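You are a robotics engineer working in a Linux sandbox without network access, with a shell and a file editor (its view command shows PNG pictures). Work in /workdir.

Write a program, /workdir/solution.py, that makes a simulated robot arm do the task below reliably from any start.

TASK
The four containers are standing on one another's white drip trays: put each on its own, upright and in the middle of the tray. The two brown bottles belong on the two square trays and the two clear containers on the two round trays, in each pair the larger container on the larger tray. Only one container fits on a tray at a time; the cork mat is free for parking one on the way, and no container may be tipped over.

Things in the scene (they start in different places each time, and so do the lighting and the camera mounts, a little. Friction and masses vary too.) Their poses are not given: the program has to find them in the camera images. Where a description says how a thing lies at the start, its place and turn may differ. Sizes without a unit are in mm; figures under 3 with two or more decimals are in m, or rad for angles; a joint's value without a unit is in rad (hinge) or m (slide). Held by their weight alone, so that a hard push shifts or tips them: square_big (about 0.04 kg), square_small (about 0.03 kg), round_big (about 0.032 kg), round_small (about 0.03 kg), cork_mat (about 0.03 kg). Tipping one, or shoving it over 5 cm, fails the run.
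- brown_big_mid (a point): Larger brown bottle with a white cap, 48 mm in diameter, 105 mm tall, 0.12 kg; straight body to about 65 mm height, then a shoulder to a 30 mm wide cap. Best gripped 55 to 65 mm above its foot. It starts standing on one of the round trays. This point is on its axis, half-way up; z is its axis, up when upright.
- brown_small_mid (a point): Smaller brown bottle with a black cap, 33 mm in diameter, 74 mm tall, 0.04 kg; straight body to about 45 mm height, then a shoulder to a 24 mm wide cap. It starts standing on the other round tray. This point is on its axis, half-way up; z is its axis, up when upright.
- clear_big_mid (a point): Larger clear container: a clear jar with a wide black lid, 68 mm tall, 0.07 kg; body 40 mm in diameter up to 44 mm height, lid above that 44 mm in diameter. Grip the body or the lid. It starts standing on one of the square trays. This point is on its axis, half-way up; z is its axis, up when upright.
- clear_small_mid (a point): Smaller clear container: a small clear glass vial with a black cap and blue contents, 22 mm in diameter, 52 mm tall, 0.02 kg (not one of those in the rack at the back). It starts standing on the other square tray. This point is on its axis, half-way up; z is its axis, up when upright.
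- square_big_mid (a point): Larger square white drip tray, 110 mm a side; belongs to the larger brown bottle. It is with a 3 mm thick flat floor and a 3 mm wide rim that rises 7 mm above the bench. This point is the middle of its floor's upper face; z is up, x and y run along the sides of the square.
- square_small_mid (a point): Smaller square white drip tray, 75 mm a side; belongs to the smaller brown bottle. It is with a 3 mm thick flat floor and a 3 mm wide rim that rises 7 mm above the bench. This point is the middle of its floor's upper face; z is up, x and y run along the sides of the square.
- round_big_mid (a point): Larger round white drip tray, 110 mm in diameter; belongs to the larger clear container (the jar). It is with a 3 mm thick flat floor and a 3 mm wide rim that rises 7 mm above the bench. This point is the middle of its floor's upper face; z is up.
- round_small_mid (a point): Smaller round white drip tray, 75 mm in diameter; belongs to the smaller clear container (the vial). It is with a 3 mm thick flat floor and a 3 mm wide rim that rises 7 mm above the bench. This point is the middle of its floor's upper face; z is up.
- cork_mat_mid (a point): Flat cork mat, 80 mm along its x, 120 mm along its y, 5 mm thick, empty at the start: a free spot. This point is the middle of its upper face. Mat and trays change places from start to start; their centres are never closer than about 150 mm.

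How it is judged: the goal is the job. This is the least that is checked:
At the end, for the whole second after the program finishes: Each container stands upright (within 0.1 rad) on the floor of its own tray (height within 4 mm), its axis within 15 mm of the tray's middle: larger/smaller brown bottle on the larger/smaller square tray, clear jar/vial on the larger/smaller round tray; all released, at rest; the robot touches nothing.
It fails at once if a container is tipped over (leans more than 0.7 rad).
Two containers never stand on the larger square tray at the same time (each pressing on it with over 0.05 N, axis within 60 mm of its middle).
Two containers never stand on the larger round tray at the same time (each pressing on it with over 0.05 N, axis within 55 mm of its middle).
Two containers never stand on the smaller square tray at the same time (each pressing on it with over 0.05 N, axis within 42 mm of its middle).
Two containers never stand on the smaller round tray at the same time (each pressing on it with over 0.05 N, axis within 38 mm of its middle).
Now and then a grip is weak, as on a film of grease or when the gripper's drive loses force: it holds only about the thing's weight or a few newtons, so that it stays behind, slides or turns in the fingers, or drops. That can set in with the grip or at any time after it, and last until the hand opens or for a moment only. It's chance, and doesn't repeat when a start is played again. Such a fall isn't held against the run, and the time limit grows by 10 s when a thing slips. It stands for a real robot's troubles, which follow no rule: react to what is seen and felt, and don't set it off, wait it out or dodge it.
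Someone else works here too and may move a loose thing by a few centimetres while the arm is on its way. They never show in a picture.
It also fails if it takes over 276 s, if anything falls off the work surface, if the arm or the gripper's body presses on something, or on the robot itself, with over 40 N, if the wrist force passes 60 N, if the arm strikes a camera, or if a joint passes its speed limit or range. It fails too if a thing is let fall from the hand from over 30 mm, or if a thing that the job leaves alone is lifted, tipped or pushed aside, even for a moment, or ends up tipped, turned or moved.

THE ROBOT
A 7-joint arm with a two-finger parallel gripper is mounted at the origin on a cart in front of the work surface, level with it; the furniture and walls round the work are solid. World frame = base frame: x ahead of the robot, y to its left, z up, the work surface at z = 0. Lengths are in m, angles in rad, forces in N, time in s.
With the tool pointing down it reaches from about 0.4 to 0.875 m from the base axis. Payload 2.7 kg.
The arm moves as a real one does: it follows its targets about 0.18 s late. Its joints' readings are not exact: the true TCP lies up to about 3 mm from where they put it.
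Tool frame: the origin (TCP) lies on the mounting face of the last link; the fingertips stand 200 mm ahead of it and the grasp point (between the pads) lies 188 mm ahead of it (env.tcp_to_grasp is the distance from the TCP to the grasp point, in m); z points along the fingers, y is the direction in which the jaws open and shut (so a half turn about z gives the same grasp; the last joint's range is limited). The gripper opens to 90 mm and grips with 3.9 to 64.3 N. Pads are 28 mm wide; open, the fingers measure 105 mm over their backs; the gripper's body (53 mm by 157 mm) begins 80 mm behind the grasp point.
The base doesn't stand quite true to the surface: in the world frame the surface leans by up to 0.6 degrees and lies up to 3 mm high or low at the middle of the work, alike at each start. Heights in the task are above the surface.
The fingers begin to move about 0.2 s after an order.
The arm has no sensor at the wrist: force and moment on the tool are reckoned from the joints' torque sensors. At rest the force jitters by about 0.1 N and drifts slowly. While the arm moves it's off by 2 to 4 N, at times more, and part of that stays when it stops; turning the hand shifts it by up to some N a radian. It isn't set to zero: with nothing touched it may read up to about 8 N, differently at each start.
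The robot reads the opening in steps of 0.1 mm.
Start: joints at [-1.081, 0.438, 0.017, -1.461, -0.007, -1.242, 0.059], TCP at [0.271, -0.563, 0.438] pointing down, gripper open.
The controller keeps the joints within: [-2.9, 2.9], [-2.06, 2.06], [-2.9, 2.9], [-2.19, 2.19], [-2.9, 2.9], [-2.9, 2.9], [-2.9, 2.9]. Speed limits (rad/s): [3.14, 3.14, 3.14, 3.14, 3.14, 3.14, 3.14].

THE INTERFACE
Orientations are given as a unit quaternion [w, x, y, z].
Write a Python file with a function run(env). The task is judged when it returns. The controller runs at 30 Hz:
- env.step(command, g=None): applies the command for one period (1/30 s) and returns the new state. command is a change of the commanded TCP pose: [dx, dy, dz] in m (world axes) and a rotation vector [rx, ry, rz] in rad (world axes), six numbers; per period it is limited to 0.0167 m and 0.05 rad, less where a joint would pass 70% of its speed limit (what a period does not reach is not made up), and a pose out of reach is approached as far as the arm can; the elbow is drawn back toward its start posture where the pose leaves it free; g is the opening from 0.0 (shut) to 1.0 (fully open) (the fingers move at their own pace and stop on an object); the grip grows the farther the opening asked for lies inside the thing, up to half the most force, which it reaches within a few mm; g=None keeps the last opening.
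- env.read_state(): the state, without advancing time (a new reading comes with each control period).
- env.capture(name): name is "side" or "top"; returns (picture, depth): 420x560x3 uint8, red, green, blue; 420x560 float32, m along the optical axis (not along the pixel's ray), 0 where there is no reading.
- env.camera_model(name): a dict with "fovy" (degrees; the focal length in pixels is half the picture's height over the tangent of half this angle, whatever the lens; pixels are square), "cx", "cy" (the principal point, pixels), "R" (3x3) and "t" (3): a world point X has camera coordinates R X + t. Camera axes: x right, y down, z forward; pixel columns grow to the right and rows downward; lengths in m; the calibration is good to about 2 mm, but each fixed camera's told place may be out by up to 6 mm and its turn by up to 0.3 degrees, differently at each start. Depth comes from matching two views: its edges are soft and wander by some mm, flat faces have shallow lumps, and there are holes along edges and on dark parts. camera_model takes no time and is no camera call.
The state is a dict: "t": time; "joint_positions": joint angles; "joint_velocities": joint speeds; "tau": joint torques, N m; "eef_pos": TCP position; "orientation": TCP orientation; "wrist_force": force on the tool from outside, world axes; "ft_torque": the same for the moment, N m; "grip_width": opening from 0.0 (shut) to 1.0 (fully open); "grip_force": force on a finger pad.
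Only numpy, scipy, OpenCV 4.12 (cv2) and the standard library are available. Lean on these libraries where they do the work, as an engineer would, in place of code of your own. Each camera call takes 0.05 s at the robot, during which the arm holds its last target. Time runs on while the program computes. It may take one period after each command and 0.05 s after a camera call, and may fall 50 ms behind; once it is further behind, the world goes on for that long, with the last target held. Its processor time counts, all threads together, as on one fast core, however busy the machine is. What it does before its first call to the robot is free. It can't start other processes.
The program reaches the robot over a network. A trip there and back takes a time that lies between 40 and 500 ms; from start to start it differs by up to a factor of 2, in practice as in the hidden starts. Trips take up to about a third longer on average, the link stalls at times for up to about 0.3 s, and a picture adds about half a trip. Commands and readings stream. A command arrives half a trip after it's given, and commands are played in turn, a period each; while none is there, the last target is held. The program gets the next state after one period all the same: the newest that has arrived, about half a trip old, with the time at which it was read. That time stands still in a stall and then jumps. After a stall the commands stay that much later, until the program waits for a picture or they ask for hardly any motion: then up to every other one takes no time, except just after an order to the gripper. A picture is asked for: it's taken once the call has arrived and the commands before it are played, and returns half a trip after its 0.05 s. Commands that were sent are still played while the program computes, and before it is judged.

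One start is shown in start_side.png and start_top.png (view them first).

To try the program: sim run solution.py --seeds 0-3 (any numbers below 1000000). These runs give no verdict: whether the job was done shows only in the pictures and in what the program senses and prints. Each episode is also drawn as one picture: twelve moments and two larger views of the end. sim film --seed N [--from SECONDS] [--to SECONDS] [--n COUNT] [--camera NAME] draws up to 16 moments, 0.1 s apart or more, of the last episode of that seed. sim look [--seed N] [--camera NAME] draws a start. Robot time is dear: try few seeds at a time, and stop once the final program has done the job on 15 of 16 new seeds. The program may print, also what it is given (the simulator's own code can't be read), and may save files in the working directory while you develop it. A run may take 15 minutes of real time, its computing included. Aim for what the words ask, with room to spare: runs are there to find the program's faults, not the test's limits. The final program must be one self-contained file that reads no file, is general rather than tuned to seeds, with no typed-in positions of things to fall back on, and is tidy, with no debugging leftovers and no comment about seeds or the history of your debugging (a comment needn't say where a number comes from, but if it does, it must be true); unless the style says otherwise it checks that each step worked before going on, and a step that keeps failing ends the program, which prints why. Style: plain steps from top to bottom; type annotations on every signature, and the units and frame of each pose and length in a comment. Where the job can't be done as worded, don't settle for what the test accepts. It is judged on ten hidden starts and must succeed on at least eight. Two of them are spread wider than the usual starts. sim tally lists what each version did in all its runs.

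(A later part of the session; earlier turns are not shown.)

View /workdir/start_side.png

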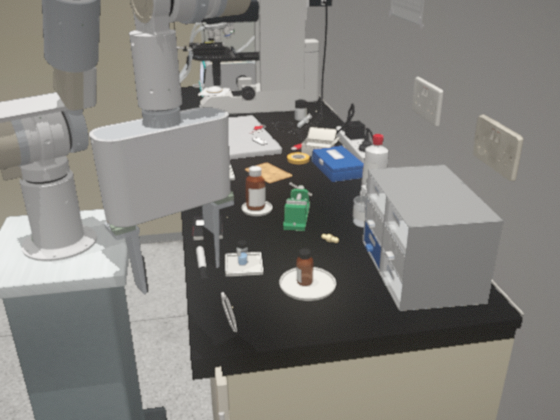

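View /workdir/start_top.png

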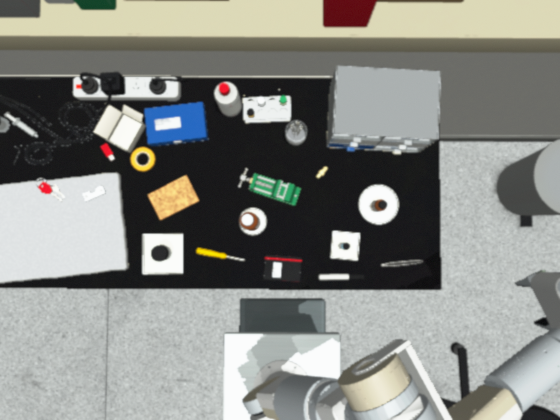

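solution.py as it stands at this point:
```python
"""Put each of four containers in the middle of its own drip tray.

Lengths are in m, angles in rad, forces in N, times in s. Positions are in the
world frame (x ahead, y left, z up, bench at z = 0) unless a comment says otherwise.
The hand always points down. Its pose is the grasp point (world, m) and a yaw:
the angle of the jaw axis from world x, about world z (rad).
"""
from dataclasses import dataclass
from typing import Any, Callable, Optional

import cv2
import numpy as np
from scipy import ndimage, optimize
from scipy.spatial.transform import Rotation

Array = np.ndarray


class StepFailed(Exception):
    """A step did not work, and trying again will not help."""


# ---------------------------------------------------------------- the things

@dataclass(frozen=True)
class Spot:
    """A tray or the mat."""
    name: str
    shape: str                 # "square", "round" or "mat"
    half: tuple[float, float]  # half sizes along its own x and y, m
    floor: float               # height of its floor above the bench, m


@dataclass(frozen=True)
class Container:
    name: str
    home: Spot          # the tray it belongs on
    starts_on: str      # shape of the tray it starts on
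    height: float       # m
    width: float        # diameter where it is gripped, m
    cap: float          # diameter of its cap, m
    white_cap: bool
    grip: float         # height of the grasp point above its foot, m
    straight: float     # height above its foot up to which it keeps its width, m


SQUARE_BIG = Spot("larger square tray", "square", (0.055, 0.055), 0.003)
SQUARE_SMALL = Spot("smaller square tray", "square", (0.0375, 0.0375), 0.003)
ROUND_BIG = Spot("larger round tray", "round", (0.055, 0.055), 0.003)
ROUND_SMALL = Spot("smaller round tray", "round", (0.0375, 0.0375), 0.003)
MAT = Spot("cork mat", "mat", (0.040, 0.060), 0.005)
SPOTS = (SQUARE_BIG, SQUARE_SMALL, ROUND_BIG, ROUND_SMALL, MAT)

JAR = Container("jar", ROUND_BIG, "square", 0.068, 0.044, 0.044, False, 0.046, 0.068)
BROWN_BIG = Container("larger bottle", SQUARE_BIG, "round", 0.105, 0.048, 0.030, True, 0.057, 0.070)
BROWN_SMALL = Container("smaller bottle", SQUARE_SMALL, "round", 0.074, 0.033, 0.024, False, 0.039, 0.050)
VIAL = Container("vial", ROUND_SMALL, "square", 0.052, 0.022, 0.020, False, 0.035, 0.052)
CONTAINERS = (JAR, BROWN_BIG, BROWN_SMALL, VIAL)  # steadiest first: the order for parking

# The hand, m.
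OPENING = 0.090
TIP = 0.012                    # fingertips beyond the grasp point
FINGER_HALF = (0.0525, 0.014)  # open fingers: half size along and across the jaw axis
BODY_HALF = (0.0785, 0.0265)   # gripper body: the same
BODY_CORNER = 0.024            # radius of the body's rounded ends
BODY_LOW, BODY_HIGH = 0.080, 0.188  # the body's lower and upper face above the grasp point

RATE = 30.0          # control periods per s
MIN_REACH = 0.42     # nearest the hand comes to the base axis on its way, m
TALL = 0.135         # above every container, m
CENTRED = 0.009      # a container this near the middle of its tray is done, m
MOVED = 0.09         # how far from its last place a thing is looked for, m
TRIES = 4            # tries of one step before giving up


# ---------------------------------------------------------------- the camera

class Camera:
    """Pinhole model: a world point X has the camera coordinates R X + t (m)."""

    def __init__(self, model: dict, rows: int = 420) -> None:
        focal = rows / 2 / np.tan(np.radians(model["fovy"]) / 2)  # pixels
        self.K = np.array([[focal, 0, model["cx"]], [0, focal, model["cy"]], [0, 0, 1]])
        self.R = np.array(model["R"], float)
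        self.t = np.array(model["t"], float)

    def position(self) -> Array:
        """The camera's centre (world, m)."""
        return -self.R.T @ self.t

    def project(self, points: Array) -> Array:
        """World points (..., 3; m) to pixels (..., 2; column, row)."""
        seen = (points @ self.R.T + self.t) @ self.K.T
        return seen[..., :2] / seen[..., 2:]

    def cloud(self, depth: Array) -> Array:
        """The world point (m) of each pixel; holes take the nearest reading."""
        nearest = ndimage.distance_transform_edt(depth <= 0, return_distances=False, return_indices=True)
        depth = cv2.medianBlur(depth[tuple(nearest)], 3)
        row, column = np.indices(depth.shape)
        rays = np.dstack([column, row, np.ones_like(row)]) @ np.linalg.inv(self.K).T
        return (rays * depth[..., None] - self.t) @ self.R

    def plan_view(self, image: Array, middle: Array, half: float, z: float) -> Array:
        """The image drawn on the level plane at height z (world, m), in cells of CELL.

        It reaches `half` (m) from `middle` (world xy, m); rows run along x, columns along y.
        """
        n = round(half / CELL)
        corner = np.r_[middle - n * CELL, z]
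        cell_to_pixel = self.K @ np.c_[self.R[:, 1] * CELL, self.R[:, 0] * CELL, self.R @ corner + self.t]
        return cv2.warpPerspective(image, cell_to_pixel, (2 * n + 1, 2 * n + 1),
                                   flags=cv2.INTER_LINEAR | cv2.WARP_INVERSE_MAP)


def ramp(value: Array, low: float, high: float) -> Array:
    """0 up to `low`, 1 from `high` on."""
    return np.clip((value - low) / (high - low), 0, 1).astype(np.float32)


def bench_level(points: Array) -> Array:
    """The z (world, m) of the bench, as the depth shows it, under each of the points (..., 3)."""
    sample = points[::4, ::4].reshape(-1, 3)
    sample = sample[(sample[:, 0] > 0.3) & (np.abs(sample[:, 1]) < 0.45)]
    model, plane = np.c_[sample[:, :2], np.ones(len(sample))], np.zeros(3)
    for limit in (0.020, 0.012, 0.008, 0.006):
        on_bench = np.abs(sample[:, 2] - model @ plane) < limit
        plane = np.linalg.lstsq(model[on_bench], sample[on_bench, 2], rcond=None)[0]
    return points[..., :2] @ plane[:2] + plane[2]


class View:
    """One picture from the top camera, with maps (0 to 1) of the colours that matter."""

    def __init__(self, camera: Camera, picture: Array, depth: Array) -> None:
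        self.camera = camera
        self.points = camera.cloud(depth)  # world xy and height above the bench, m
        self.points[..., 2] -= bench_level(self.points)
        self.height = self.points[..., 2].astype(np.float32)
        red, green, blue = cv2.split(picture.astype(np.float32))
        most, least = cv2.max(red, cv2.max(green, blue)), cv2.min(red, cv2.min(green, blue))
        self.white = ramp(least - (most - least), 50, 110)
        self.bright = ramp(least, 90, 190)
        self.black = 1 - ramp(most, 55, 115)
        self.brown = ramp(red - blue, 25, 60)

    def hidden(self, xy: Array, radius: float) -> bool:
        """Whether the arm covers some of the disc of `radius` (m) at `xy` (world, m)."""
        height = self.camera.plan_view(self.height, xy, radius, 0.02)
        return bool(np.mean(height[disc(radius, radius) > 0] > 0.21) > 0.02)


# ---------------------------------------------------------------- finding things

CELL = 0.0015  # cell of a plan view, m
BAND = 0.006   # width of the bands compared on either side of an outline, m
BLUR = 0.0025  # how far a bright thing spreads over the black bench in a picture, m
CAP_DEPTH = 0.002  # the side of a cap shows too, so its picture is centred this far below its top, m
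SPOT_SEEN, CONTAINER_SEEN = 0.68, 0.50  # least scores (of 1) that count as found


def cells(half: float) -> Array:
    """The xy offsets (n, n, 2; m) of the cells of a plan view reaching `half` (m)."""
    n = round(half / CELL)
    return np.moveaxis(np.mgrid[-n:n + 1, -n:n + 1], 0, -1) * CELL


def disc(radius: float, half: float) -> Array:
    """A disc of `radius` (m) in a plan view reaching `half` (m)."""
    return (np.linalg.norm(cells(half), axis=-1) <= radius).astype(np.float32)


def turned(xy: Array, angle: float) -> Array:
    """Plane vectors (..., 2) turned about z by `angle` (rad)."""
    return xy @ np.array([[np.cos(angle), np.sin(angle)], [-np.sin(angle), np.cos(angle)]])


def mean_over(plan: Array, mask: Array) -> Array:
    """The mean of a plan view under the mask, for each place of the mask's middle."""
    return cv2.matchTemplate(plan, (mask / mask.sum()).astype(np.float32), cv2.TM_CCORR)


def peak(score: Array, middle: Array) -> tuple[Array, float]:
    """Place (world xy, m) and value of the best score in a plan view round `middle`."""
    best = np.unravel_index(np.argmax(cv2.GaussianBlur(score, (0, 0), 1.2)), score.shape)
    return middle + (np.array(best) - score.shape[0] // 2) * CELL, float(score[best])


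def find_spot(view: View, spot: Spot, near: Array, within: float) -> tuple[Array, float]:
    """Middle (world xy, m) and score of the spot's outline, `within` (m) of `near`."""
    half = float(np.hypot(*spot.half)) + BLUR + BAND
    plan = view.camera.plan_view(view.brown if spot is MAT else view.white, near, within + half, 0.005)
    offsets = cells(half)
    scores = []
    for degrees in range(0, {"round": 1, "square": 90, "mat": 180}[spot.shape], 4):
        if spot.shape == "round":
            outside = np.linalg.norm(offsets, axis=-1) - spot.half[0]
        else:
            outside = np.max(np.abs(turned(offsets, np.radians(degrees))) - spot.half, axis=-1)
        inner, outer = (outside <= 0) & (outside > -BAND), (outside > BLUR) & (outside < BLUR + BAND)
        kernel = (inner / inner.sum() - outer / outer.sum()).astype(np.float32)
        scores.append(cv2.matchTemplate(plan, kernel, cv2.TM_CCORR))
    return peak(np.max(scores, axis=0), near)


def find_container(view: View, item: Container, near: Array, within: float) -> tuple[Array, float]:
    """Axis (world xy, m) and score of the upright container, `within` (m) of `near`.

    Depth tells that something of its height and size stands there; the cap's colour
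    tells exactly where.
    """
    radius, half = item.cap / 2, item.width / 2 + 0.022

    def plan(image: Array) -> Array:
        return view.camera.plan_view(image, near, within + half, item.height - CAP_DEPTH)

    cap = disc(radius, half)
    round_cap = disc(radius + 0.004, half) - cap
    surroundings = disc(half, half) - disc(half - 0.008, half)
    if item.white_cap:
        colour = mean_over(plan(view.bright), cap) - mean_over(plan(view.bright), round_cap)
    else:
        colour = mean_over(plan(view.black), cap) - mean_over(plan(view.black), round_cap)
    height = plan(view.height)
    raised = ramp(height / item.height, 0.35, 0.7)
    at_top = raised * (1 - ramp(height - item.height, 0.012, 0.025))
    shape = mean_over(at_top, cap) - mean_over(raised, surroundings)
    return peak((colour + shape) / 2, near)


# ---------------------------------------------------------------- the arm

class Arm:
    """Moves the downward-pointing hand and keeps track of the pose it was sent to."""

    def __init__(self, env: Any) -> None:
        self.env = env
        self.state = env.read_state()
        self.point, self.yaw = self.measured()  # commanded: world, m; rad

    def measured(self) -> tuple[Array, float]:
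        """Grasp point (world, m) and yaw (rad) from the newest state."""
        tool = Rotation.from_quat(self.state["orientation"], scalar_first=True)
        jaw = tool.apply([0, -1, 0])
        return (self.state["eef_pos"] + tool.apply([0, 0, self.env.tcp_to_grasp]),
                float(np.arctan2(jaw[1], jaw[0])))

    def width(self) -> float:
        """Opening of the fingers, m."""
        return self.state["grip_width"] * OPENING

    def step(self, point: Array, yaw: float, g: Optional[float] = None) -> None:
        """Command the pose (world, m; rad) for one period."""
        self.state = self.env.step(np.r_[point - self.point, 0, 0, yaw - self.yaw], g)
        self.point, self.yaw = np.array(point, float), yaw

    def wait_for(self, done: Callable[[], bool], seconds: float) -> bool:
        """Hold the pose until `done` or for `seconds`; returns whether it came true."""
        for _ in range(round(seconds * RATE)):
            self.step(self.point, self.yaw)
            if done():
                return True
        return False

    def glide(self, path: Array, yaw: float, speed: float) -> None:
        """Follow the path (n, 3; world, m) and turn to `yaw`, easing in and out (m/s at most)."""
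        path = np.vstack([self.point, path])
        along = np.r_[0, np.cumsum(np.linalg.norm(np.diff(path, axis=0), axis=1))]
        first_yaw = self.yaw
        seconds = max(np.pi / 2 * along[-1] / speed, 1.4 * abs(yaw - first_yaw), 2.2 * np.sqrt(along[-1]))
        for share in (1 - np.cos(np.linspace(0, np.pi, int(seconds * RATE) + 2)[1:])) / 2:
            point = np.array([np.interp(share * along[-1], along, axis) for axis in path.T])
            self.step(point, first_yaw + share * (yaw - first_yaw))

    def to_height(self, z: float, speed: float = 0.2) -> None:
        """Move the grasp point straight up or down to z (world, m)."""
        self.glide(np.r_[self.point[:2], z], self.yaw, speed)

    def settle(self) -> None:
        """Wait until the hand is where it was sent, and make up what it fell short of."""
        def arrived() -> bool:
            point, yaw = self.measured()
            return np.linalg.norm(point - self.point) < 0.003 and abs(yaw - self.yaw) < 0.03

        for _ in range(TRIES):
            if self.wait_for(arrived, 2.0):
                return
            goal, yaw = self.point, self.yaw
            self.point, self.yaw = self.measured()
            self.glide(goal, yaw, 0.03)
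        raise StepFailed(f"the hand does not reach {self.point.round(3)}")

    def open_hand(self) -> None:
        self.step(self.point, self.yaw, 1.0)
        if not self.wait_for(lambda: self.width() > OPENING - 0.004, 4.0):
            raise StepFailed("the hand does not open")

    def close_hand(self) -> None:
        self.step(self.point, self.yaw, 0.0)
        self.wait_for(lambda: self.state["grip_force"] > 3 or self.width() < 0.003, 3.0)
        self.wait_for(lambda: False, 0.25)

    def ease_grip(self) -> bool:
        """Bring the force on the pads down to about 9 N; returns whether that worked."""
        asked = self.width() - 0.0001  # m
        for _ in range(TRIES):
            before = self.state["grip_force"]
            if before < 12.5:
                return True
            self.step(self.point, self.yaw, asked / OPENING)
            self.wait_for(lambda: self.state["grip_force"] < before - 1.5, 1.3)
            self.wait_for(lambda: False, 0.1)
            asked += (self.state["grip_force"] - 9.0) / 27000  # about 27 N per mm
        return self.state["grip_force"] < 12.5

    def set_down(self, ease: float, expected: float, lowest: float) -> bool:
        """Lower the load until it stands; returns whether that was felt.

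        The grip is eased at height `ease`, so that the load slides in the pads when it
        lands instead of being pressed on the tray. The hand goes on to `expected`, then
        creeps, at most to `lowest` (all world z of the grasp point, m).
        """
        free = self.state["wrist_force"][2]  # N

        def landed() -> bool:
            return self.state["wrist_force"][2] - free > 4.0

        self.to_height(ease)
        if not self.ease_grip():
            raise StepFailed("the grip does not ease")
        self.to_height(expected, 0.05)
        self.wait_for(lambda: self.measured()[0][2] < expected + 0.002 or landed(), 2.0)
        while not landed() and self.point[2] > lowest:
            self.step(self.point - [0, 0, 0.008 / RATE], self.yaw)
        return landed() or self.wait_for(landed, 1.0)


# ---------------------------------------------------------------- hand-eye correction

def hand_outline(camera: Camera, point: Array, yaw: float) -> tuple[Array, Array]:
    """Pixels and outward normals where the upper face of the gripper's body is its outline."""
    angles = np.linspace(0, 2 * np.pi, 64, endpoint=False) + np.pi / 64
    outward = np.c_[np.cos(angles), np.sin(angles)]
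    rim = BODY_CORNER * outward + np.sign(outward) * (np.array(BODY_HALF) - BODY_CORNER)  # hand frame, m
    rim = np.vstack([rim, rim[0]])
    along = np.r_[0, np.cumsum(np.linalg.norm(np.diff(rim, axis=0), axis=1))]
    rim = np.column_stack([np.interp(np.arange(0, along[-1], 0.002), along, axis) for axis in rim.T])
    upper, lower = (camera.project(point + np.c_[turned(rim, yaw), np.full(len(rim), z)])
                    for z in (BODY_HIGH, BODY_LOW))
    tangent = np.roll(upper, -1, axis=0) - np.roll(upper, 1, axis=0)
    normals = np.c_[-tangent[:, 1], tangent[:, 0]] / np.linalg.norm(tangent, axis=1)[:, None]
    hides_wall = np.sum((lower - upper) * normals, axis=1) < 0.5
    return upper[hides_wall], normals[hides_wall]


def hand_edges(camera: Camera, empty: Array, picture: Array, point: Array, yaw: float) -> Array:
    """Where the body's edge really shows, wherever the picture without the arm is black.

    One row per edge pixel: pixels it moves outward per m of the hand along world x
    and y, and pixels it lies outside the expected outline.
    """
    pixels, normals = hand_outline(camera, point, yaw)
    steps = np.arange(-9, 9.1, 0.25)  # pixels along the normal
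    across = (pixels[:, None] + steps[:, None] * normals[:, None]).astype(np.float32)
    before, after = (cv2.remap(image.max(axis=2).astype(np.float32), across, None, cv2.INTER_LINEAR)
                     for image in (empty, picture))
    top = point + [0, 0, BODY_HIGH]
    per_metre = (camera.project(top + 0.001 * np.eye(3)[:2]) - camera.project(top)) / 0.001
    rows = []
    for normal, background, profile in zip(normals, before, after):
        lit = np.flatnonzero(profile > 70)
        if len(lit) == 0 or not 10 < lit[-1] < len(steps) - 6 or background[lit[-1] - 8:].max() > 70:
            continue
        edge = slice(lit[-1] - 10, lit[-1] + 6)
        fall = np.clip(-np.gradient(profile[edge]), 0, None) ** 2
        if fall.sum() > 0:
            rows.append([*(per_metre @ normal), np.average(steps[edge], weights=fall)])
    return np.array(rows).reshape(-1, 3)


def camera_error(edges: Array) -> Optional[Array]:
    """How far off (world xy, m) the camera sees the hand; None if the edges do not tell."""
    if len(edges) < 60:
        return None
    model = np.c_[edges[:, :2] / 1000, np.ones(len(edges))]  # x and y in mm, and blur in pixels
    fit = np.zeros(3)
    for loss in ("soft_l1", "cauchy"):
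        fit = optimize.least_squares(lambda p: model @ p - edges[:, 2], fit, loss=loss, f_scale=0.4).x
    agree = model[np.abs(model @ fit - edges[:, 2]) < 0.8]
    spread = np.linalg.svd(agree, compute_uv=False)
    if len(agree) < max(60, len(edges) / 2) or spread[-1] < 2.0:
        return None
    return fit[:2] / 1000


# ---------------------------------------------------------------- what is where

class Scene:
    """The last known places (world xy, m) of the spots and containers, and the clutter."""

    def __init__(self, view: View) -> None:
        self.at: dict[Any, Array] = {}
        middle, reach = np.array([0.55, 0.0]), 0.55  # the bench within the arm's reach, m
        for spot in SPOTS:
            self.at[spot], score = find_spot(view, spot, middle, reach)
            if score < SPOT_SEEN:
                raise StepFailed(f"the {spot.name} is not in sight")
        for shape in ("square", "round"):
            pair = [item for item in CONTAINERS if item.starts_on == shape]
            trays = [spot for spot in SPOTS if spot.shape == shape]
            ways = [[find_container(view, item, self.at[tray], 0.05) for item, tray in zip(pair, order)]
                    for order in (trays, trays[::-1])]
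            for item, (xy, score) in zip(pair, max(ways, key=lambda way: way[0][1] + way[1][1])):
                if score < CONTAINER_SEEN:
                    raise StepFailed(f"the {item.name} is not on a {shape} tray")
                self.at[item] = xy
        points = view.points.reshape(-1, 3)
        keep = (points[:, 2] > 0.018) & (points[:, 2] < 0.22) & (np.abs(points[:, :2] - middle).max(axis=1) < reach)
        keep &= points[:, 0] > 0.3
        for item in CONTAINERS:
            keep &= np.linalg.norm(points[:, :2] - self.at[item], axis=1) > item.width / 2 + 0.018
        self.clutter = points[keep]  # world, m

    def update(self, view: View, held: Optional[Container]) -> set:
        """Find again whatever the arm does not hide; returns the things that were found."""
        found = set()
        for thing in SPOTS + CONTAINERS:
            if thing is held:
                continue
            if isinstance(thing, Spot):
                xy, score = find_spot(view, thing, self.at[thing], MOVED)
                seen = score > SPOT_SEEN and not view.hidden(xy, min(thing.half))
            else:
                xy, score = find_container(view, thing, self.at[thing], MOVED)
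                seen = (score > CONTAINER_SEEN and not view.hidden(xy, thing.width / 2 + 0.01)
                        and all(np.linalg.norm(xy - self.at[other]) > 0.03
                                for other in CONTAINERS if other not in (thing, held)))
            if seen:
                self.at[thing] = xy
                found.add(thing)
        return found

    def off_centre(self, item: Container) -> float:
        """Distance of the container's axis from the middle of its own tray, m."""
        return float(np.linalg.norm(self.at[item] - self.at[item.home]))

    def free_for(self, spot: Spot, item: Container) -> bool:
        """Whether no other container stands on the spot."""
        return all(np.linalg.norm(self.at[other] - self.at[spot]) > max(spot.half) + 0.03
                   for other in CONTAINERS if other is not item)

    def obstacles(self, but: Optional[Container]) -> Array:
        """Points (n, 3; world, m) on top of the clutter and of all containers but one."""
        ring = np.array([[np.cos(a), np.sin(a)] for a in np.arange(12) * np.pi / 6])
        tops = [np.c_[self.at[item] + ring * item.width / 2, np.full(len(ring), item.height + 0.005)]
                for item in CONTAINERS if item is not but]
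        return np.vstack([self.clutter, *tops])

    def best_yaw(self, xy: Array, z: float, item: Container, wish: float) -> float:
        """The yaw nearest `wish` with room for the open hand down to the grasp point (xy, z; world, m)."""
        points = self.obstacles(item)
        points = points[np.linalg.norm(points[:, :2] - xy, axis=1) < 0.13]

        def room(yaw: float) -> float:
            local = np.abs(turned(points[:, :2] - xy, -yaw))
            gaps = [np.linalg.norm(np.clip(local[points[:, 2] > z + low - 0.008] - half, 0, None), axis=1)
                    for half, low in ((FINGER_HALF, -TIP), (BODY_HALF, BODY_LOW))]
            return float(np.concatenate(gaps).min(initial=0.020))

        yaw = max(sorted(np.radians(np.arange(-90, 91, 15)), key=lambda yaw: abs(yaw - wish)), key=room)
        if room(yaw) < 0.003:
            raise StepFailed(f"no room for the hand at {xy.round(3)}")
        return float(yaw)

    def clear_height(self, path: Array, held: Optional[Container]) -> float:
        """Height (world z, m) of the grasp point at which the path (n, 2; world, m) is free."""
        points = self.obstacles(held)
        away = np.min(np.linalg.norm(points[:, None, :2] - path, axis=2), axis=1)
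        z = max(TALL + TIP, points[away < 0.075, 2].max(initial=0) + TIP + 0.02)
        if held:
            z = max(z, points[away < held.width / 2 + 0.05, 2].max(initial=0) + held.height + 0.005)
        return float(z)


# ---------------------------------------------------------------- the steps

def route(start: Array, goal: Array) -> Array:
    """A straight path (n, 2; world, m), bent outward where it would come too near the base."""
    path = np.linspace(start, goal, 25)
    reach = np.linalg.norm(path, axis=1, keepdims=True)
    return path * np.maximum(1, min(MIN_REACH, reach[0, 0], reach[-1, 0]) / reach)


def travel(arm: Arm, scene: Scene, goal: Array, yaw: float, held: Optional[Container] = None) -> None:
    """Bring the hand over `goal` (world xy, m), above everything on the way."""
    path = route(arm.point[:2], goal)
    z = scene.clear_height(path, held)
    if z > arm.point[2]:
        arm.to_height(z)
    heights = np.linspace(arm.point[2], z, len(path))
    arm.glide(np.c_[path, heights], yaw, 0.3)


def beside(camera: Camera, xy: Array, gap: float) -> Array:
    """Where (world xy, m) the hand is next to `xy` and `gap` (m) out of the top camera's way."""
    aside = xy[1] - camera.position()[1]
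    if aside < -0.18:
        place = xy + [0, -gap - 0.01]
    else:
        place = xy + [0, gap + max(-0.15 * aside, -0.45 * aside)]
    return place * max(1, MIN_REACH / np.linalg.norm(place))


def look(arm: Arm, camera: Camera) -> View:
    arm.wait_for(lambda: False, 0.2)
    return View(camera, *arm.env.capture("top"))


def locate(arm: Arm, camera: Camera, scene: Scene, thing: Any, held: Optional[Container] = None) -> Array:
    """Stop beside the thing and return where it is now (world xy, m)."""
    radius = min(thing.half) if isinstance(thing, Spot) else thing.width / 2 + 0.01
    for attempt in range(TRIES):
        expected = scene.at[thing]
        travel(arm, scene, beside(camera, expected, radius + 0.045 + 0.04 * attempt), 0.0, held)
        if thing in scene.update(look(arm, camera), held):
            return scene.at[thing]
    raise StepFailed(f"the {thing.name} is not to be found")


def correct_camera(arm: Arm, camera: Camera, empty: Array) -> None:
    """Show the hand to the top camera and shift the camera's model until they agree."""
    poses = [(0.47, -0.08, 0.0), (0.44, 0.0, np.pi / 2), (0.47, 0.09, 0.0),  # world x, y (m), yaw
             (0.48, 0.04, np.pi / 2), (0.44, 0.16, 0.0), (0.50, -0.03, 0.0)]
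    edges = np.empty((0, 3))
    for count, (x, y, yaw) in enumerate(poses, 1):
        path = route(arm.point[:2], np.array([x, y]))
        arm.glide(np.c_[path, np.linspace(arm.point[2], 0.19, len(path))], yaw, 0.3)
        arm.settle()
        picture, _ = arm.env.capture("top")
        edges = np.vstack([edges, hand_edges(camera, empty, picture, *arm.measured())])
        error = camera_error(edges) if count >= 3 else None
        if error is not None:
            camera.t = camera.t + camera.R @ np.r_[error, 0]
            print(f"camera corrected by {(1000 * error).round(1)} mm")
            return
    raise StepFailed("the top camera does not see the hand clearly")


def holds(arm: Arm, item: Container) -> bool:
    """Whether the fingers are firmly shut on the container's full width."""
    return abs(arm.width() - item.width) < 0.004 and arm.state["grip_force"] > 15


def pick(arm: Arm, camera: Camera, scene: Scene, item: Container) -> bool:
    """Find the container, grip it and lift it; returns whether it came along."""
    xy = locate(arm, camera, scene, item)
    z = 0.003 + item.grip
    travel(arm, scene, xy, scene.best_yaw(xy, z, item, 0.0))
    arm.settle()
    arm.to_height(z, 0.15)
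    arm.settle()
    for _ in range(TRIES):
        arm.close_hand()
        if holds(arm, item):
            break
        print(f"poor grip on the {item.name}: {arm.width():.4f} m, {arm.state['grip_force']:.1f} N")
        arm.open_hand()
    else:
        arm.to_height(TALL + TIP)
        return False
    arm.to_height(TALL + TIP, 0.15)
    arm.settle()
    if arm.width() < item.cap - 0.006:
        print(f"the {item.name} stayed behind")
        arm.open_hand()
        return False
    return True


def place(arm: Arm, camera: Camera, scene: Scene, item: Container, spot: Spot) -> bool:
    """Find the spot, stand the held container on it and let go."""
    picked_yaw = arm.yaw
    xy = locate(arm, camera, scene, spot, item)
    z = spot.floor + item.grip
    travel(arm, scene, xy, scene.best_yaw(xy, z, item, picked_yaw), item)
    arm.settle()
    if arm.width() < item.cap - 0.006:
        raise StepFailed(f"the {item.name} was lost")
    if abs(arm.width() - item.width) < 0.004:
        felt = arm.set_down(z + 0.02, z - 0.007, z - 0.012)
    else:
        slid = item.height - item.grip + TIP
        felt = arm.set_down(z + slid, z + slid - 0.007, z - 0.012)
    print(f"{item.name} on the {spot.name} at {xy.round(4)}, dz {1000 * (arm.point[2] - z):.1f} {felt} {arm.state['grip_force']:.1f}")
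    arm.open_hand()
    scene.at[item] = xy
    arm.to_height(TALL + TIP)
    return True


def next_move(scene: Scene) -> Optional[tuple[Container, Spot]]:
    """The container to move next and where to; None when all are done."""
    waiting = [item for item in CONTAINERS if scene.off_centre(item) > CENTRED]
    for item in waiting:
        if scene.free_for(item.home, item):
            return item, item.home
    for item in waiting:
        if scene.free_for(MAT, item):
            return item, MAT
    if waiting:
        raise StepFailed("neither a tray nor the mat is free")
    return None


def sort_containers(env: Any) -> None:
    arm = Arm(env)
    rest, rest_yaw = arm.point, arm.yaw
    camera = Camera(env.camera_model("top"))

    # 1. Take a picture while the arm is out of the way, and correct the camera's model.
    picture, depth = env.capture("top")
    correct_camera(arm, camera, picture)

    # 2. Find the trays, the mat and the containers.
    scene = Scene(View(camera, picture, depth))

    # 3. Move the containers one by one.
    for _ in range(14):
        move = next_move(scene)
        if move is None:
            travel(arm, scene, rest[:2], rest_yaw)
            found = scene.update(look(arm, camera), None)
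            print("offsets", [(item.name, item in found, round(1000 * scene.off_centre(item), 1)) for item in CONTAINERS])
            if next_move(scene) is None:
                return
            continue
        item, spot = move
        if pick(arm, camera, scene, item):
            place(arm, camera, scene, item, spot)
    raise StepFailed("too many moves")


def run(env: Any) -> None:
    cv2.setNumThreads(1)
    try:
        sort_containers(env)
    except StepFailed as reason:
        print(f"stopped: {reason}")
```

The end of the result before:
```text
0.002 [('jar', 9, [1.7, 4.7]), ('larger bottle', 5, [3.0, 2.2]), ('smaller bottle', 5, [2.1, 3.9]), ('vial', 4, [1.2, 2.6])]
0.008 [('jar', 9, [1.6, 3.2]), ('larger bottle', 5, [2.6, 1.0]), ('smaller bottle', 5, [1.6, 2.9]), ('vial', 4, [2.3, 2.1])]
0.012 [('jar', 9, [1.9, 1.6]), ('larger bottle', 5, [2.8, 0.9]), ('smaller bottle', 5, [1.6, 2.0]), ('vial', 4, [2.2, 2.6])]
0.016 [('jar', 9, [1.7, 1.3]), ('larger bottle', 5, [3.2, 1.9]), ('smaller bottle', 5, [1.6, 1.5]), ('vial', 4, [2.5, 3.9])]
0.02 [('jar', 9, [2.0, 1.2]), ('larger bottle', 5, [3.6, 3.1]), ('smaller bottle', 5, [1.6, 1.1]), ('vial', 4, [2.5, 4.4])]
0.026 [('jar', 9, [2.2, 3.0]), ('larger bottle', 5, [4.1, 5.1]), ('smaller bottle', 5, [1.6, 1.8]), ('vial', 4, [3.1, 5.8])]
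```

```bash
cd /workdir; python3 - <<'E'
s=open('solution.py').read()
def rep(a,b):
    global s
    assert a in s,a
    s=s.replace(a,b)
def between(a,b,new):
    global s
    i=s.index(a);j=s.index(b,i);s=s[:i]+new+s[j:]
rep("CAP_DEPTH = 0.002 ","CAP_DEPTH = 0.013 ")
rep("from typing import Any, Callable, Optional","from typing import Any, Callable, Optional, Union")
rep("""    straight: float     # height above its foot up to which it keeps its width, m
""","")
rep(", 0.046, 0.068)",", 0.046)");rep(", 0.057, 0.070)",", 0.057)");rep(", 0.039, 0.050)",", 0.039)");rep(", 0.035, 0.052)",", 0.035)")
rep("""SQUARE_BIG = Spot""","""Thing = Union[Spot, Container]

SQUARE_BIG = Spot""")
rep("""TRIES = 4 ""","""LAST_START = 245.0   # no move is begun later than this, s
TRIES = 4 """)
rep('''# ---------------------------------------------------------------- the arm
''','''def has_moved(side: Camera, before: tuple[Array, Array], after: tuple[Array, Array],
              thing: Thing, xy: Array) -> bool:
    """Whether two side pictures (colour, depth) differ where the thing stood (world xy, m)."""
    if isinstance(thing, Spot):
        radius, heights = min(thing.half), (0.005,)
    else:
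        radius, heights = thing.width / 2, (0.010, 0.8 * thing.height)
    solid = np.vstack([ring(xy, radius, z) for z in heights])
    mask = np.zeros(before[1].shape, np.uint8)
    cv2.fillConvexPoly(mask, cv2.convexHull(side.project(solid).round().astype(np.int32)), 1)
    if isinstance(thing, Spot):
        lit_before, lit_after = (picture.max(axis=2) > 65 for picture, _ in (before, after))
        share = np.mean((lit_before != lit_after)[mask > 0])
        DBG(thing.name, share)
        return bool(share > 0.08)
    read = (mask > 0) & (before[1] > 0) & (after[1] > 0)
    share = np.sum(np.abs(before[1] - after[1])[read] > 0.014) / max(read.sum(), 1)
    DBG(thing.name, share)
    return bool(share > 0.3)


# ---------------------------------------------------------------- the arm
''')
rep('''def mean_over(''','''def ring(xy: Array, radius: float, z: float) -> Array:
    """Points (n, 3; world, m) on a level circle."""
    angles = np.linspace(0, 2 * np.pi, 16, endpoint=False)
    return np.c_[xy + radius * np.c_[np.cos(angles), np.sin(angles)], np.full(len(angles), z)]


def mean_over(''')
between("        ring = np.array(","        return np.vstack([self.clutter","""        tops = [ring(self.at[item], item.width / 2, item.height + 0.005) for item in CONTAINERS if item is not but]
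""")
rep("""        yaw = max(sorted(np.radians(np.arange(-90, 91, 15)), key=lambda yaw: abs(yaw - wish)), key=room)
""","""        yaws = np.radians(np.arange(-90, 166, 15))
        yaws = yaws[yaws > np.arctan2(xy[1], xy[0]) - 1.0]  # keeps the last joint within its range
        yaw = max(sorted(yaws, key=lambda yaw: abs(yaw - wish)), key=room)
""")
rep("held.width / 2 + 0.05,","held.width / 2 + 0.06,")
rep("self.at: dict[Any, Array]","self.at: dict[Thing, Array]");rep("-> set:","-> set[Thing]:")
rep('''        self.point, self.yaw = self.measured()  # commanded: world, m; rad
''','''        self.point, self.yaw = self.measured()  # commanded: world, m; rad
        self.last_held = self.point[:2]         # where the fingers last had something: world xy, m
''')
rep('''        self.point, self.yaw = np.array(point, float), yaw
''','''        self.point, self.yaw = np.array(point, float), yaw
        if 0.012 < self.width() < 0.055:
            self.last_held = self.measured()[0][:2]

    def capture(self, name: str) -> tuple[Array, Array]:
        """A picture and its depth (m), taken once the commands so far are played."""
        shot = self.env.capture(name)
        self.state = self.env.read_state()
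        return shot
''')
between("        asked = self.width() - 0.0001","    def set_down",'''        asked = self.width() - 0.0003  # m
        for _ in range(TRIES):
            before = self.state["grip_force"]
            self.step(self.point, self.yaw, asked / OPENING)
            self.wait_for(lambda: self.state["grip_force"] < max(before - 1.5, 13.0), 1.5)
            self.pause(0.1)
            if self.state["grip_force"] < 13.0:
                return True
            asked += (self.state["grip_force"] - 9.0) / 24000  # about 24 N per mm
        return False

''')
rep("self.wait_for(lambda: False, 0.25)","self.pause(0.25)")
rep('''    def glide(''','''    def pause(self, seconds: float) -> None:
        self.wait_for(lambda: False, seconds)

    def glide(''')
between("def look(","def correct_camera",'''def locate(arm: Arm, top: Camera, scene: Scene, thing: Thing, held: Optional[Container]) -> Array:
    """Stop beside the thing and return where it is now (world xy, m)."""
    radius = min(thing.half) if isinstance(thing, Spot) else thing.width / 2 + 0.01
    for attempt in range(TRIES):
        travel(arm, scene, beside(top, scene.at[thing], radius + 0.045 + 0.04 * attempt), 0.0, held)
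        arm.pause(0.2)
        if thing in scene.update(View(top, *arm.capture("top")), held):
            return scene.at[thing]
    raise StepFailed(f"the {thing.name} is not to be found standing")


def hover_over(arm: Arm, top: Camera, side: Camera, scene: Scene, thing: Thing, item: Container) -> Array:
    """Bring the hand just above `item`, or with `item` above a spot; returns where (world xy, m).

    There the hand hides the thing from the top camera, so the side camera has to tell
    whether someone moved it meanwhile.
    """
    held = None if thing is item else item
    wish = arm.yaw if held else 0.0
    for _ in range(TRIES):
        xy = locate(arm, top, scene, thing, held)
        before = arm.capture("side")
        travel(arm, scene, xy, scene.best_yaw(xy, item.grip, item, wish), held)
        arm.settle()
        arm.to_height(item.grip + 0.07 if held else item.height + TIP + 0.025)
        if not has_moved(side, before, arm.capture("side"), thing, xy):
            return xy
        print(f"the {thing.name} seems to have moved: looking again")
    raise StepFailed(f"the {thing.name} does not stay put")


''')
rep("""        arm.settle()
        picture, _ = arm.env.capture("top")""","""        arm.settle()
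        arm.pause(0.3)
        picture, _ = arm.capture("top")""")
between("def holds(","def next_move",'''def at_full_width(arm: Arm, item: Container) -> bool:
    """Whether the fingers are on the container's widest part."""
    return abs(arm.width() - item.width) < 0.004


def holds_firmly(arm: Arm, item: Container) -> bool:
    return at_full_width(arm, item) and arm.state["grip_force"] > 22


def lost(arm: Arm, scene: Scene, item: Container) -> bool:
    """Whether the container has left the fingers; if so, note where and open the hand."""
    if arm.width() > item.cap - 0.006:
        return False
    print(f"the {item.name} slipped out of the fingers")
    scene.at[item] = arm.last_held
    arm.open_hand()
    return True


def let_go(arm: Arm, scene: Scene, item: Container, floor: float) -> None:
    """Stand the container on the floor (world z, m) below the hand, open and rise."""
    z = floor + item.grip  # of the grasp point, if the container has not slid
    if at_full_width(arm, item):
        felt = arm.set_down(z + 0.026, z - 0.007, z - 0.012)
    else:
        by_its_top = floor + item.height + TIP
        felt = arm.set_down(by_its_top, by_its_top - 0.007, z - 0.012)
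    if not felt:
        print(f"the {item.name} was not felt to land")
    DBG("down", item.name, arm.point.round(4), arm.state['grip_force'])
    scene.at[item] = arm.point[:2]
    arm.open_hand()
    arm.to_height(TALL + TIP)


def pick(arm: Arm, top: Camera, side: Camera, scene: Scene, item: Container) -> bool:
    """Find the container, grip it and lift it; returns whether it is held firmly."""
    hover_over(arm, top, side, scene, item, item)
    arm.to_height(item.home.floor + item.grip, 0.15)
    arm.settle()
    for _ in range(TRIES):
        arm.close_hand()
        if holds_firmly(arm, item) or not at_full_width(arm, item):
            break
        print(f"weak grip on the {item.name}: gripping again")
        arm.open_hand()
    if not holds_firmly(arm, item):
        print(f"no good grip on the {item.name}")
        arm.open_hand()
        arm.to_height(TALL + TIP)
        return False
    arm.to_height(TALL + TIP, 0.15)
    arm.settle()
    if lost(arm, scene, item):
        return False
    if not holds_firmly(arm, item):
        print(f"the {item.name} is slipping: putting it back")
        let_go(arm, scene, item, item.home.floor)
        return False
    return True


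def place(arm: Arm, top: Camera, side: Camera, scene: Scene, item: Container, spot: Spot) -> None:
    """Carry the held container to the middle of the spot and stand it there."""
    hover_over(arm, top, side, scene, spot, item)
    if not lost(arm, scene, item):
        let_go(arm, scene, item, spot.floor)
        print(f"the {item.name} is on the {spot.name}")


''')
between("def sort_containers","def run(",'''def sort_containers(env: Any) -> None:
    arm = Arm(env)
    rest, rest_yaw = arm.point[:2], arm.yaw  # out of the top camera's way: world, m; rad
    top, side = Camera(env.camera_model("top")), Camera(env.camera_model("side"))

    # 1. Take a picture of the bench, then correct the top camera's model against the hand.
    picture, depth = arm.capture("top")
    correct_camera(arm, top, picture)

    # 2. Find the trays, the mat and the containers.
    scene = Scene(View(top, picture, depth))

    failures = 0
    while arm.state["t"] < LAST_START:
        move = next_move(scene)
        if move:
            # 3. Move one container to its tray, or to the mat to make room.
            item, spot = move
            if pick(arm, top, side, scene, item):
                place(arm, top, side, scene, item, spot)
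                failures = 0
            else:
                failures += 1
                if failures == TRIES:
                    raise StepFailed(f"the {item.name} cannot be picked up")
        else:
            # 4. Step back and check the whole bench.
            travel(arm, scene, rest, rest_yaw)
            arm.settle()
            found = scene.update(View(top, *arm.capture("top")), None)
            for item in CONTAINERS:
                if not {item, item.home} <= found:
                    raise StepFailed(f"the {item.name} is not seen standing on its tray")
            if next_move(scene) is None:
                print("done; off centre by (mm):",
                      ", ".join(f"{item.name} {1000 * scene.off_centre(item):.1f}" for item in CONTAINERS))
                return
    raise StepFailed("no time left for another move")


''')
open('solution.py','w').write(s)
E
cat >> wrap.py <<'E'
def DBG(*a): print('      dbg',*[round(float(x),2) if isinstance(x,float) else x for x in a])
E
for s in $(seq 100 139); do sim look --seed $s --camera top >/dev/null; done; ls pics | wc -l
cat > lk.py <<'E'
import pickle,numpy as np,cv2,glob,solution as S
m=pickle.load(open('data/g0.pkl','rb'));cam=S.Camera(m['top_m']);z=m['top'][0][1]
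for f in sorted(glob.glob('pics/look_*.png'),key=lambda f:int(f[10:-4]))[6:]:
    im=cv2.imread(f)[...,::-1];v=S.View(cam,im,z);r=[S.find_spot(v,s,np.array([.55,0]),.55) for s in S.SPOTS]
    g=im[150:280,130:420].max(2);print(f[10:-4],[round(x[1],2) for x in r],np.percentile(g,[10,50,97]),[x[0].round(2).tolist() for x in r])
E
python3 lk.py
```

```bash
cd /workdir; cat solution.py wrap.py > dev.py; sim run dev.py --seeds 5-8
```

```text
56
7 [0.76, 0.89, 0.91, 0.93, 0.95] [ 45.  55. 250.] [[0.41, 0.09], [0.47, -0.27], [0.47, 0.31], [0.47, -0.13], [0.58, 0.26]]
8 [0.96, 0.93, 0.94, 0.77, 0.92] [ 28.  30. 254.] [[0.47, -0.33], [0.63, 0.15], [0.39, 0.12], [0.4, 0.33], [0.44, -0.15]]
9 [0.83, 0.9, 0.9, 0.93, 0.92] [ 39.  47. 253.] [[0.45, -0.33], [0.43, 0.04], [0.41, -0.13], [0.56, 0.18], [0.41, 0.25]]
10 [0.93, 0.92, 0.94, 0.93, 0.95] [ 26.  28. 252.] [[0.54, 0.22], [0.49, 0.36], [0.4, 0.2], [0.39, -0.15], [0.5, -0.17]]
11 [0.78, 0.84, 0.92, 0.85, 0.94] [ 29.  31. 255.] [[0.44, -0.16], [0.42, 0.03], [0.62, 0.19], [0.52, -0.36], [0.46, 0.27]]
12 [0.95, 0.9, 0.95, 0.92, 0.94] [ 25.  27. 252.] [[0.61, 0.2], [0.48, -0.3], [0.43, 0.22], [0.43, -0.15], [0.42, 0.08]]
13 [0.91, 0.92, 0.9, 0.92, 0.91] [ 25.  30. 252.] [[0.52, -0.29], [0.44, -0.12], [0.4, 0.27], [0.54, 0.27], [0.39, 0.09]]
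14 [0.88, 0.9, 0.96, 0.82, 0.93] [ 24.  26. 249.] [[0.51, -0.37], [0.46, -0.19], [0.53, 0.18], [0.36, 0.24], [0.41, 0.06]]
15 [0.9, 0.86, 0.88, 0.9, 0.94] [ 24.  26. 254.] [[0.47, 0.24], [0.46, -0.14], [0.46, -0.37], [0.46, 0.09], [0.61, 0.16]]
16 [0.82, 0.83, 0.86, 0.86, 0.92] [ 26.  28. 254.] [[0.37, 0.12], [0.47, -0.3], [0.39, 0.27], [0.38, -0.11], [0.58, 0.18]]
17 [0.9, 0.9, 0.94, 0.88, 0.92] [ 25.  27. 254.] [[0.41, 0.08], [0.4, -0.09], [0.39, -0.28], [0.56, 0.2], [0.38, 0.32]]
18 [0.88, 0.88, 0.93, 0.92, 0.9] [ 23.  29. 254.] [[0.51, 0.17], [0.33, 0.21], [0.48, -0.16], [0.38, -0.3], [0.39, 0.05]]
19 [0.91, 0.92, 0.94, 0.94, 0.91] [ 26.  28. 254.] [[0.33, 0.29], [0.5, 0.18], [0.4, 0.03], [0.44, -0.16], [0.37, -0.26]]
20 [0.89, 0.82, 0.92, 0.94, 0.94] [ 36.  46. 251.] [[0.58, 0.18], [0.43, 0.28], [0.44, 0.1], [0.48, -0.14], [0.45, -0.29]]
21 [0.9, 0.89, 0.93, 0.93, 0.92] [ 27.  29. 250.] [[0.43, -0.13], [0.61, 0.18], [0.52, -0.3], [0.5, 0.27], [0.45, 0.1]]
22 [0.88, 0.9, 0.71, 0.73, 0.93] [ 28.  36. 251.] [[0.48, -0.36], [0.6, 0.18], [0.47, 0.28], [0.4, 0.17], [0.46, -0.18]]
23 [0.73, 0.89, 0.78, 0.64, 0.88] [ 42.  54. 251.] [[0.4, 0.16], [0.46, -0.21], [0.51, 0.31], [0.35, 0.38], [0.36, -0.15]]
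24 [0.91, 0.92, 0.95, 0.83, 0.92] [ 20.  30. 254.] [[0.37, -0.18], [0.42, 0.32], [0.51, -0.19], [0.49, 0.16], [0.59, 0.16]]
25 [0.95, 0.86, 0.96, 0.74, 0.92] [ 26.  28. 252.] [[0.37, -0.18], [0.38, 0.18], [0.42, 0.06], [0.46, -0.31], [0.57, 0.31]]
26 [0.94, 0.86, 0.93, 0.93, 0.93] [ 26.  29. 254.] [[0.55, -0.11], [0.55, 0.3], [0.41, 0.12], [0.46, -0.23], [0.33, 0.32]]
27 [0.92, 0.9, 0.93, 0.93, 0.95] [ 27.  29. 252.] [[0.44, -0.2], [0.45, 0.11], [0.51, 0.26], [0.41, -0.08], [0.33, 0.3]]
28 [0.7, 0.87, 0.74, 0.8, 0.86] [ 45.  52. 254.] [[0.4, 0.08], [0.43, 0.29], [0.39, -0.1], [0.55, 0.2], [0.42, -0.24]]
29 [0.62, 0.78, 0.71, 0.88, 0.9] [ 43.  58. 253.] [[0.71, 0.47], [0.61, 0.17], [0.46, -0.13], [0.46, 0.2], [0.48, 0.33]]
30 [0.9, 0.9, 0.84, 0.94, 0.93] [ 28.  31. 254.] [[0.41, 0.11], [0.42, 0.3], [0.61, 0.16], [0.48, -0.27], [0.44, -0.08]]
31 [0.89, 0.88, 0.96, 0.8, 0.95] [ 27.  29. 254.] [[0.38, 0.06], [0.45, -0.3], [0.58, 0.18], [0.41, 0.26], [0.42, -0.15]]
32 [0.7, 0.88, 0.87, 0.9, 0.92] [ 47.  55. 251.] [[0.49, -0.28], [0.44, 0.09], [0.51, 0.23], [0.35, 0.24], [0.43, -0.12]]
33 [0.81, 0.86, 0.87, 0.89, 0.91] [ 27.  29. 254.] [[0.57, 0.21], [0.4, -0.11], [0.4, 0.3], [0.44, -0.24], [0.42, 0.14]]
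34 [0.83, 0.87, 0.92, 0.9, 0.94] [ 37.  43. 254.] [[0.6, 0.18], [0.45, -0.12], [0.45, 0.29], [0.42, 0.09], [0.5, -0.25]]
35 [0.86, 0.78, 0.9, 0.86, 0.9] [ 27.  29. 254.] [[0.42, 0.08], [0.61, 0.2], [0.4, 0.24], [0.42, -0.13], [0.45, -0.34]]
36 [0.87, 0.9, 0.89, 0.69, 0.93] [ 24.  27. 253.] [[0.55, 0.24], [0.51, -0.15], [0.4, 0.15], [0.42, 0.35], [0.38, -0.24]]
37 [0.88, 0.78, 0.93, 0.94, 0.93] [ 27.  29. 251.] [[0.58, 0.23], [0.42, 0.31], [0.43, 0.11], [0.45, -0.07], [0.48, -0.22]]
38 [0.92, 0.91, 0.95, 0.78, 0.95] [ 24.  26. 252.] [[0.43, 0.08], [0.38, 0.31], [0.59, 0.17], [0.45, -0.32], [0.45, -0.13]]
39 [0.94, 0.89, 0.94, 0.89, 0.95] [ 19.  26. 252.] [[0.52, -0.34], [0.52, 0.19], [0.4, 0.18], [0.42, 0.38], [0.44, -0.16]]
40 [0.9, 0.91, 0.95, 0.82, 0.94] [ 29.  50. 250.] [[0.42, 0.18], [0.54, -0.35], [0.46, -0.19], [0.33, 0.34], [0.59, 0.19]]
41 [0.87, 0.9, 0.9, 0.88, 0.93] [ 26.  34. 253.] [[0.38, 0.12], [0.39, -0.07], [0.31, 0.31], [0.46, -0.26], [0.53, 0.22]]
42 [0.93, 0.9, 0.92, 0.89, 0.93] [ 33.  46. 253.] [[0.49, -0.28], [0.44, 0.08], [0.44, 0.3], [0.42, -0.06], [0.6, 0.19]]
43 [0.89, 0.9, 0.96, 0.84, 0.94] [ 28.  40. 251.] [[0.41, -0.28], [0.42, 0.11], [0.48, 0.29], [0.47, -0.09], [0.62, 0.18]]
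44 [0.88, 0.89, 0.92, 0.89, 0.91] [ 26.  28. 252.] [[0.62, 0.19], [0.41, 0.07], [0.5, -0.3], [0.43, -0.2], [0.48, 0.26]]
45 [0.7, 0.82, 0.84, 0.82, 0.92] [ 47.  66. 255.] [[0.43, -0.29], [0.34, 0.33], [0.49, 0.26], [0.43, -0.17], [0.37, 0.13]]
46 [0.88, 0.88, 0.95, 0.86, 0.94] [ 34.  44. 254.] [[0.41, -0.11], [0.38, 0.12], [0.39, -0.29], [0.53, 0.17], [0.49, 0.3]]
```

```text
seed 5: stopped at 158.51 s: the program stopped with an error, or used up its computing time (158.51 s, 2.09 s of it while the program computed)
  peaks (forces smoothed over 0.04 s; joint_speed as a share of its limit): {'wrist_N': 26.18, 'joint_speed': 0.39}
  printed:
    Traceback (most recent call last):
      File "/workdir/dev.py", line 764, in run
        pickle.dump(dict(log=w.log,shots=w.shots,txt=txt,top=env.camera_model('top'),side=env.camera_model('side')),open(n,'wb'))
        ~~~~~~~~~~~^^^^^^^^^^^^^^^^^^^^^^^^^^^^^^^^^^^^^^^^^^^^^^^^^^^^^^^^^^^^^^^^^^^^^^^^^^^^^^^^^^^^^^^^^^^^^^^^^^^^^^^^^^^^^^
    OSError: [Errno 27] File too large
    12.2 camera corrected by [-0.3 -1.5] mm
    19.8       dbg jar 0.04
    28.4       dbg cork mat 0.0
    32.2       dbg down jar [ 0.547  -0.2205  0.044 ] 10.08
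    34.0 the jar is on the cork mat
    40.6       dbg larger bottle 0.11
    53.6       dbg larger square tray 0.0
    57.7       dbg down larger bottle [ 0.4885 -0.3675  0.053 ] 10.87
    59.5 the larger bottle is on the larger square tray
    64.1       dbg jar 0.1
    75.4       dbg larger round tray 0.0
    79.1       dbg down jar [0.4105 0.336  0.042 ] 10.1
    81.0 the jar is on the larger round tray
    85.8       dbg smaller bottle 0.1
    97.3       dbg cork mat 0.0
    101.0       dbg down smaller bottle [ 0.5455 -0.2205  0.037 ] 8.65
    103.0 the smaller bottle is on the cork mat
    109.5       dbg vial 0.39
    109.5 the vial seems to have moved: looking again
    114.2       dbg vial 0.06
    123.0       dbg smaller round tray 0.0
    126.5       dbg down vial [0.5335 0.1665 0.031 ] 10.36
    128.6 the vial is on the smaller round tray
    132.1    moved vial [4.5 1.5]
    135.1       dbg smaller bottle 0.06
    146.0       dbg smaller square tray 0.0
    149.6       dbg down smaller bottle [0.5935 0.276  0.035 ] 8.57
    151.6 the smaller bottle is on the smaller square tray
    158.3 done; off centre by (mm): jar 3.4, larger bottle 3.4, smaller bottle 3.4, vial 4.7
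    data/r20256041.pkl
seed 6: stopped at 134.78 s: the program stopped with an error, or used up its computing time (134.78 s, 2.08 s of it while the program computed)
  peaks (forces smoothed over 0.04 s; joint_speed as a share of its limit): {'wrist_N': 28.04, 'joint_speed': 0.39}
  printed:
    Traceback (most recent call last):
      File "/workdir/dev.py", line 764, in run
        pickle.dump(dict(log=w.log,shots=w.shots,txt=txt,top=env.camera_model('top'),side=env.camera_model('side')),open(n,'wb'))
        ~~~~~~~~~~~^^^^^^^^^^^^^^^^^^^^^^^^^^^^^^^^^^^^^^^^^^^^^^^^^^^^^^^^^^^^^^^^^^^^^^^^^^^^^^^^^^^^^^^^^^^^^^^^^^^^^^^^^^^^^^
    OSError: [Errno 27] File too large
    11.0 camera corrected by [ 1.3 -3.6] mm
    18.1       dbg jar 0.09
    28.8       dbg cork mat 0.0
    32.0       dbg down jar [0.5605 0.279  0.044 ] 9.57
    33.7 the jar is on the cork mat
    38.9       dbg larger bottle 0.08
    49.9       dbg larger square tray 0.0
    53.2       dbg down larger bottle [ 0.571  -0.2295  0.053 ] 9.65
    54.8 the larger bottle is on the larger square tray
    60.7       dbg jar 0.05
    71.1       dbg larger round tray 0.0
    74.5       dbg down jar [ 0.421  -0.2145  0.042 ] 10.41
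    76.2 the jar is on the larger round tray
    81.5       dbg smaller bottle 0.02
    89.4       dbg cork mat 0.0
    92.6       dbg down smaller bottle [0.5605 0.2775 0.037 ] 9.58
    94.5 the smaller bottle is on the cork mat
    98.6       dbg vial 0.17
    107.0       dbg smaller round tray 0.01
    110.1       dbg down vial [0.5065 0.1845 0.031 ] 9.95
    112.1 the vial is on the smaller round tray
    113.6    moved vial [ 1.5 -4.5]
    115.9       dbg smaller bottle 0.18
    123.9       dbg smaller square tray 0.0
    127.1       dbg down smaller bottle [0.361 0.297 0.035] 9.79
    129.0 the smaller bottle is on the smaller square tray
    134.6 done; off centre by (mm): jar 1.5, larger bottle 1.5, smaller bottle 2.1, vial 5.4
    data/r20230042.pkl
seed 7: ran (125.79 s, 1.88 s of it while the program computed)
  peaks (forces smoothed over 0.04 s; joint_speed as a share of its limit): {'wrist_N': 24.16, 'joint_speed': 0.39}
  printed:
    11.8 camera corrected by [ 0.7 -2.1] mm
    17.2       dbg jar 0.25
    29.2       dbg cork mat 0.01
    32.8       dbg down jar [ 0.5665 -0.2235  0.044 ] 10.67
    34.6 the jar is on the cork mat
    39.6       dbg smaller bottle 0.02
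    51.1       dbg smaller square tray 0.0
    54.4       dbg down smaller bottle [0.4435 0.312  0.035 ] 10.9
    56.4 the smaller bottle is on the smaller square tray
    60.8       dbg vial 0.11
    68.7    moved smaller bottle [ 6.  -1.5]
    71.6       dbg smaller round tray 0.01
    74.9       dbg down vial [ 0.4495 -0.207   0.031 ] 10.55
    77.0 the vial is on the smaller round tray
    82.4       dbg larger bottle 0.1
    91.4       dbg larger square tray 0.0
    94.9       dbg down larger bottle [0.6115 0.246  0.053 ] 8.16
    96.6 the larger bottle is on the larger square tray
    104.1       dbg jar 0.13
    114.1       dbg larger round tray 0.0
    117.6       dbg down jar [0.43   0.1245 0.042 ] 10.46
    119.4 the jar is on the larger round tray
    124.2 done; off centre by (mm): jar 3.4, larger bottle 4.5, smaller bottle 8.1, vial 3.4
    data/r20221857.pkl
seed 8: stopped at 137.82 s: the program stopped with an error, or used up its computing time (137.82 s, 2.01 s of it while the program computed)
  peaks (forces smoothed over 0.04 s; joint_speed as a share of its limit): {'wrist_N': 25.8, 'joint_speed': 0.39}
  printed:
    Traceback (most recent call last):
      File "/workdir/dev.py", line 764, in run
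        pickle.dump(dict(log=w.log,shots=w.shots,txt=txt,top=env.camera_model('top'),side=env.camera_model('side')),open(n,'wb'))
        ~~~~~~~~~~~^^^^^^^^^^^^^^^^^^^^^^^^^^^^^^^^^^^^^^^^^^^^^^^^^^^^^^^^^^^^^^^^^^^^^^^^^^^^^^^^^^^^^^^^^^^^^^^^^^^^^^^^^^^^^^
    OSError: [Errno 27] File too large
    11.6 camera corrected by [ 0.9 -4.9] mm
    16.9       dbg jar 0.14
    25.4       dbg cork mat 0.0
    28.9       dbg down jar [0.397  0.3015 0.044 ] 9.41
    30.7 the jar is on the cork mat
    36.1       dbg smaller bottle 0.17
    46.3       dbg smaller square tray 0.0
    49.7       dbg down smaller bottle [0.5905 0.213  0.035 ] 11.83
    51.7 the smaller bottle is on the smaller square tray
    56.3       dbg jar 0.07
    66.0       dbg larger round tray 0.02
    69.6       dbg down jar [ 0.442  -0.1005  0.042 ] 10.8
    71.5 the jar is on the larger round tray
    76.2       dbg larger bottle 0.09
    85.0       dbg cork mat 0.0
    88.5       dbg down larger bottle [0.397  0.3015 0.055 ] 10.05
    90.2 the larger bottle is on the cork mat
    97.4       dbg vial 0.16
    107.6       dbg smaller round tray 0.01
    110.9       dbg down vial [0.4195 0.096  0.031 ] 10.7
    113.0 the vial is on the smaller round tray
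    117.4       dbg larger bottle 0.12
    129.2       dbg larger square tray 0.01
    132.9       dbg down larger bottle [ 0.4585 -0.2865  0.053 ] 9.51
    134.6 the larger bottle is on the larger square tray
    137.7    moved larger bottle [-4.5 -3. ]
    137.7 done; off centre by (mm): jar 1.5, larger bottle 4.7, smaller bottle 2.1, vial 1.5
    data/r20260723.pkl
seed 5 drawn, picture: /workdir/pics/film_16_5.png
seed 6 drawn, picture: /workdir/pics/film_16_6.png
seed 7 drawn, picture: /workdir/pics/film_16_7.png
seed 8 drawn, picture: /workdir/pics/film_16_8.png
4 run
```

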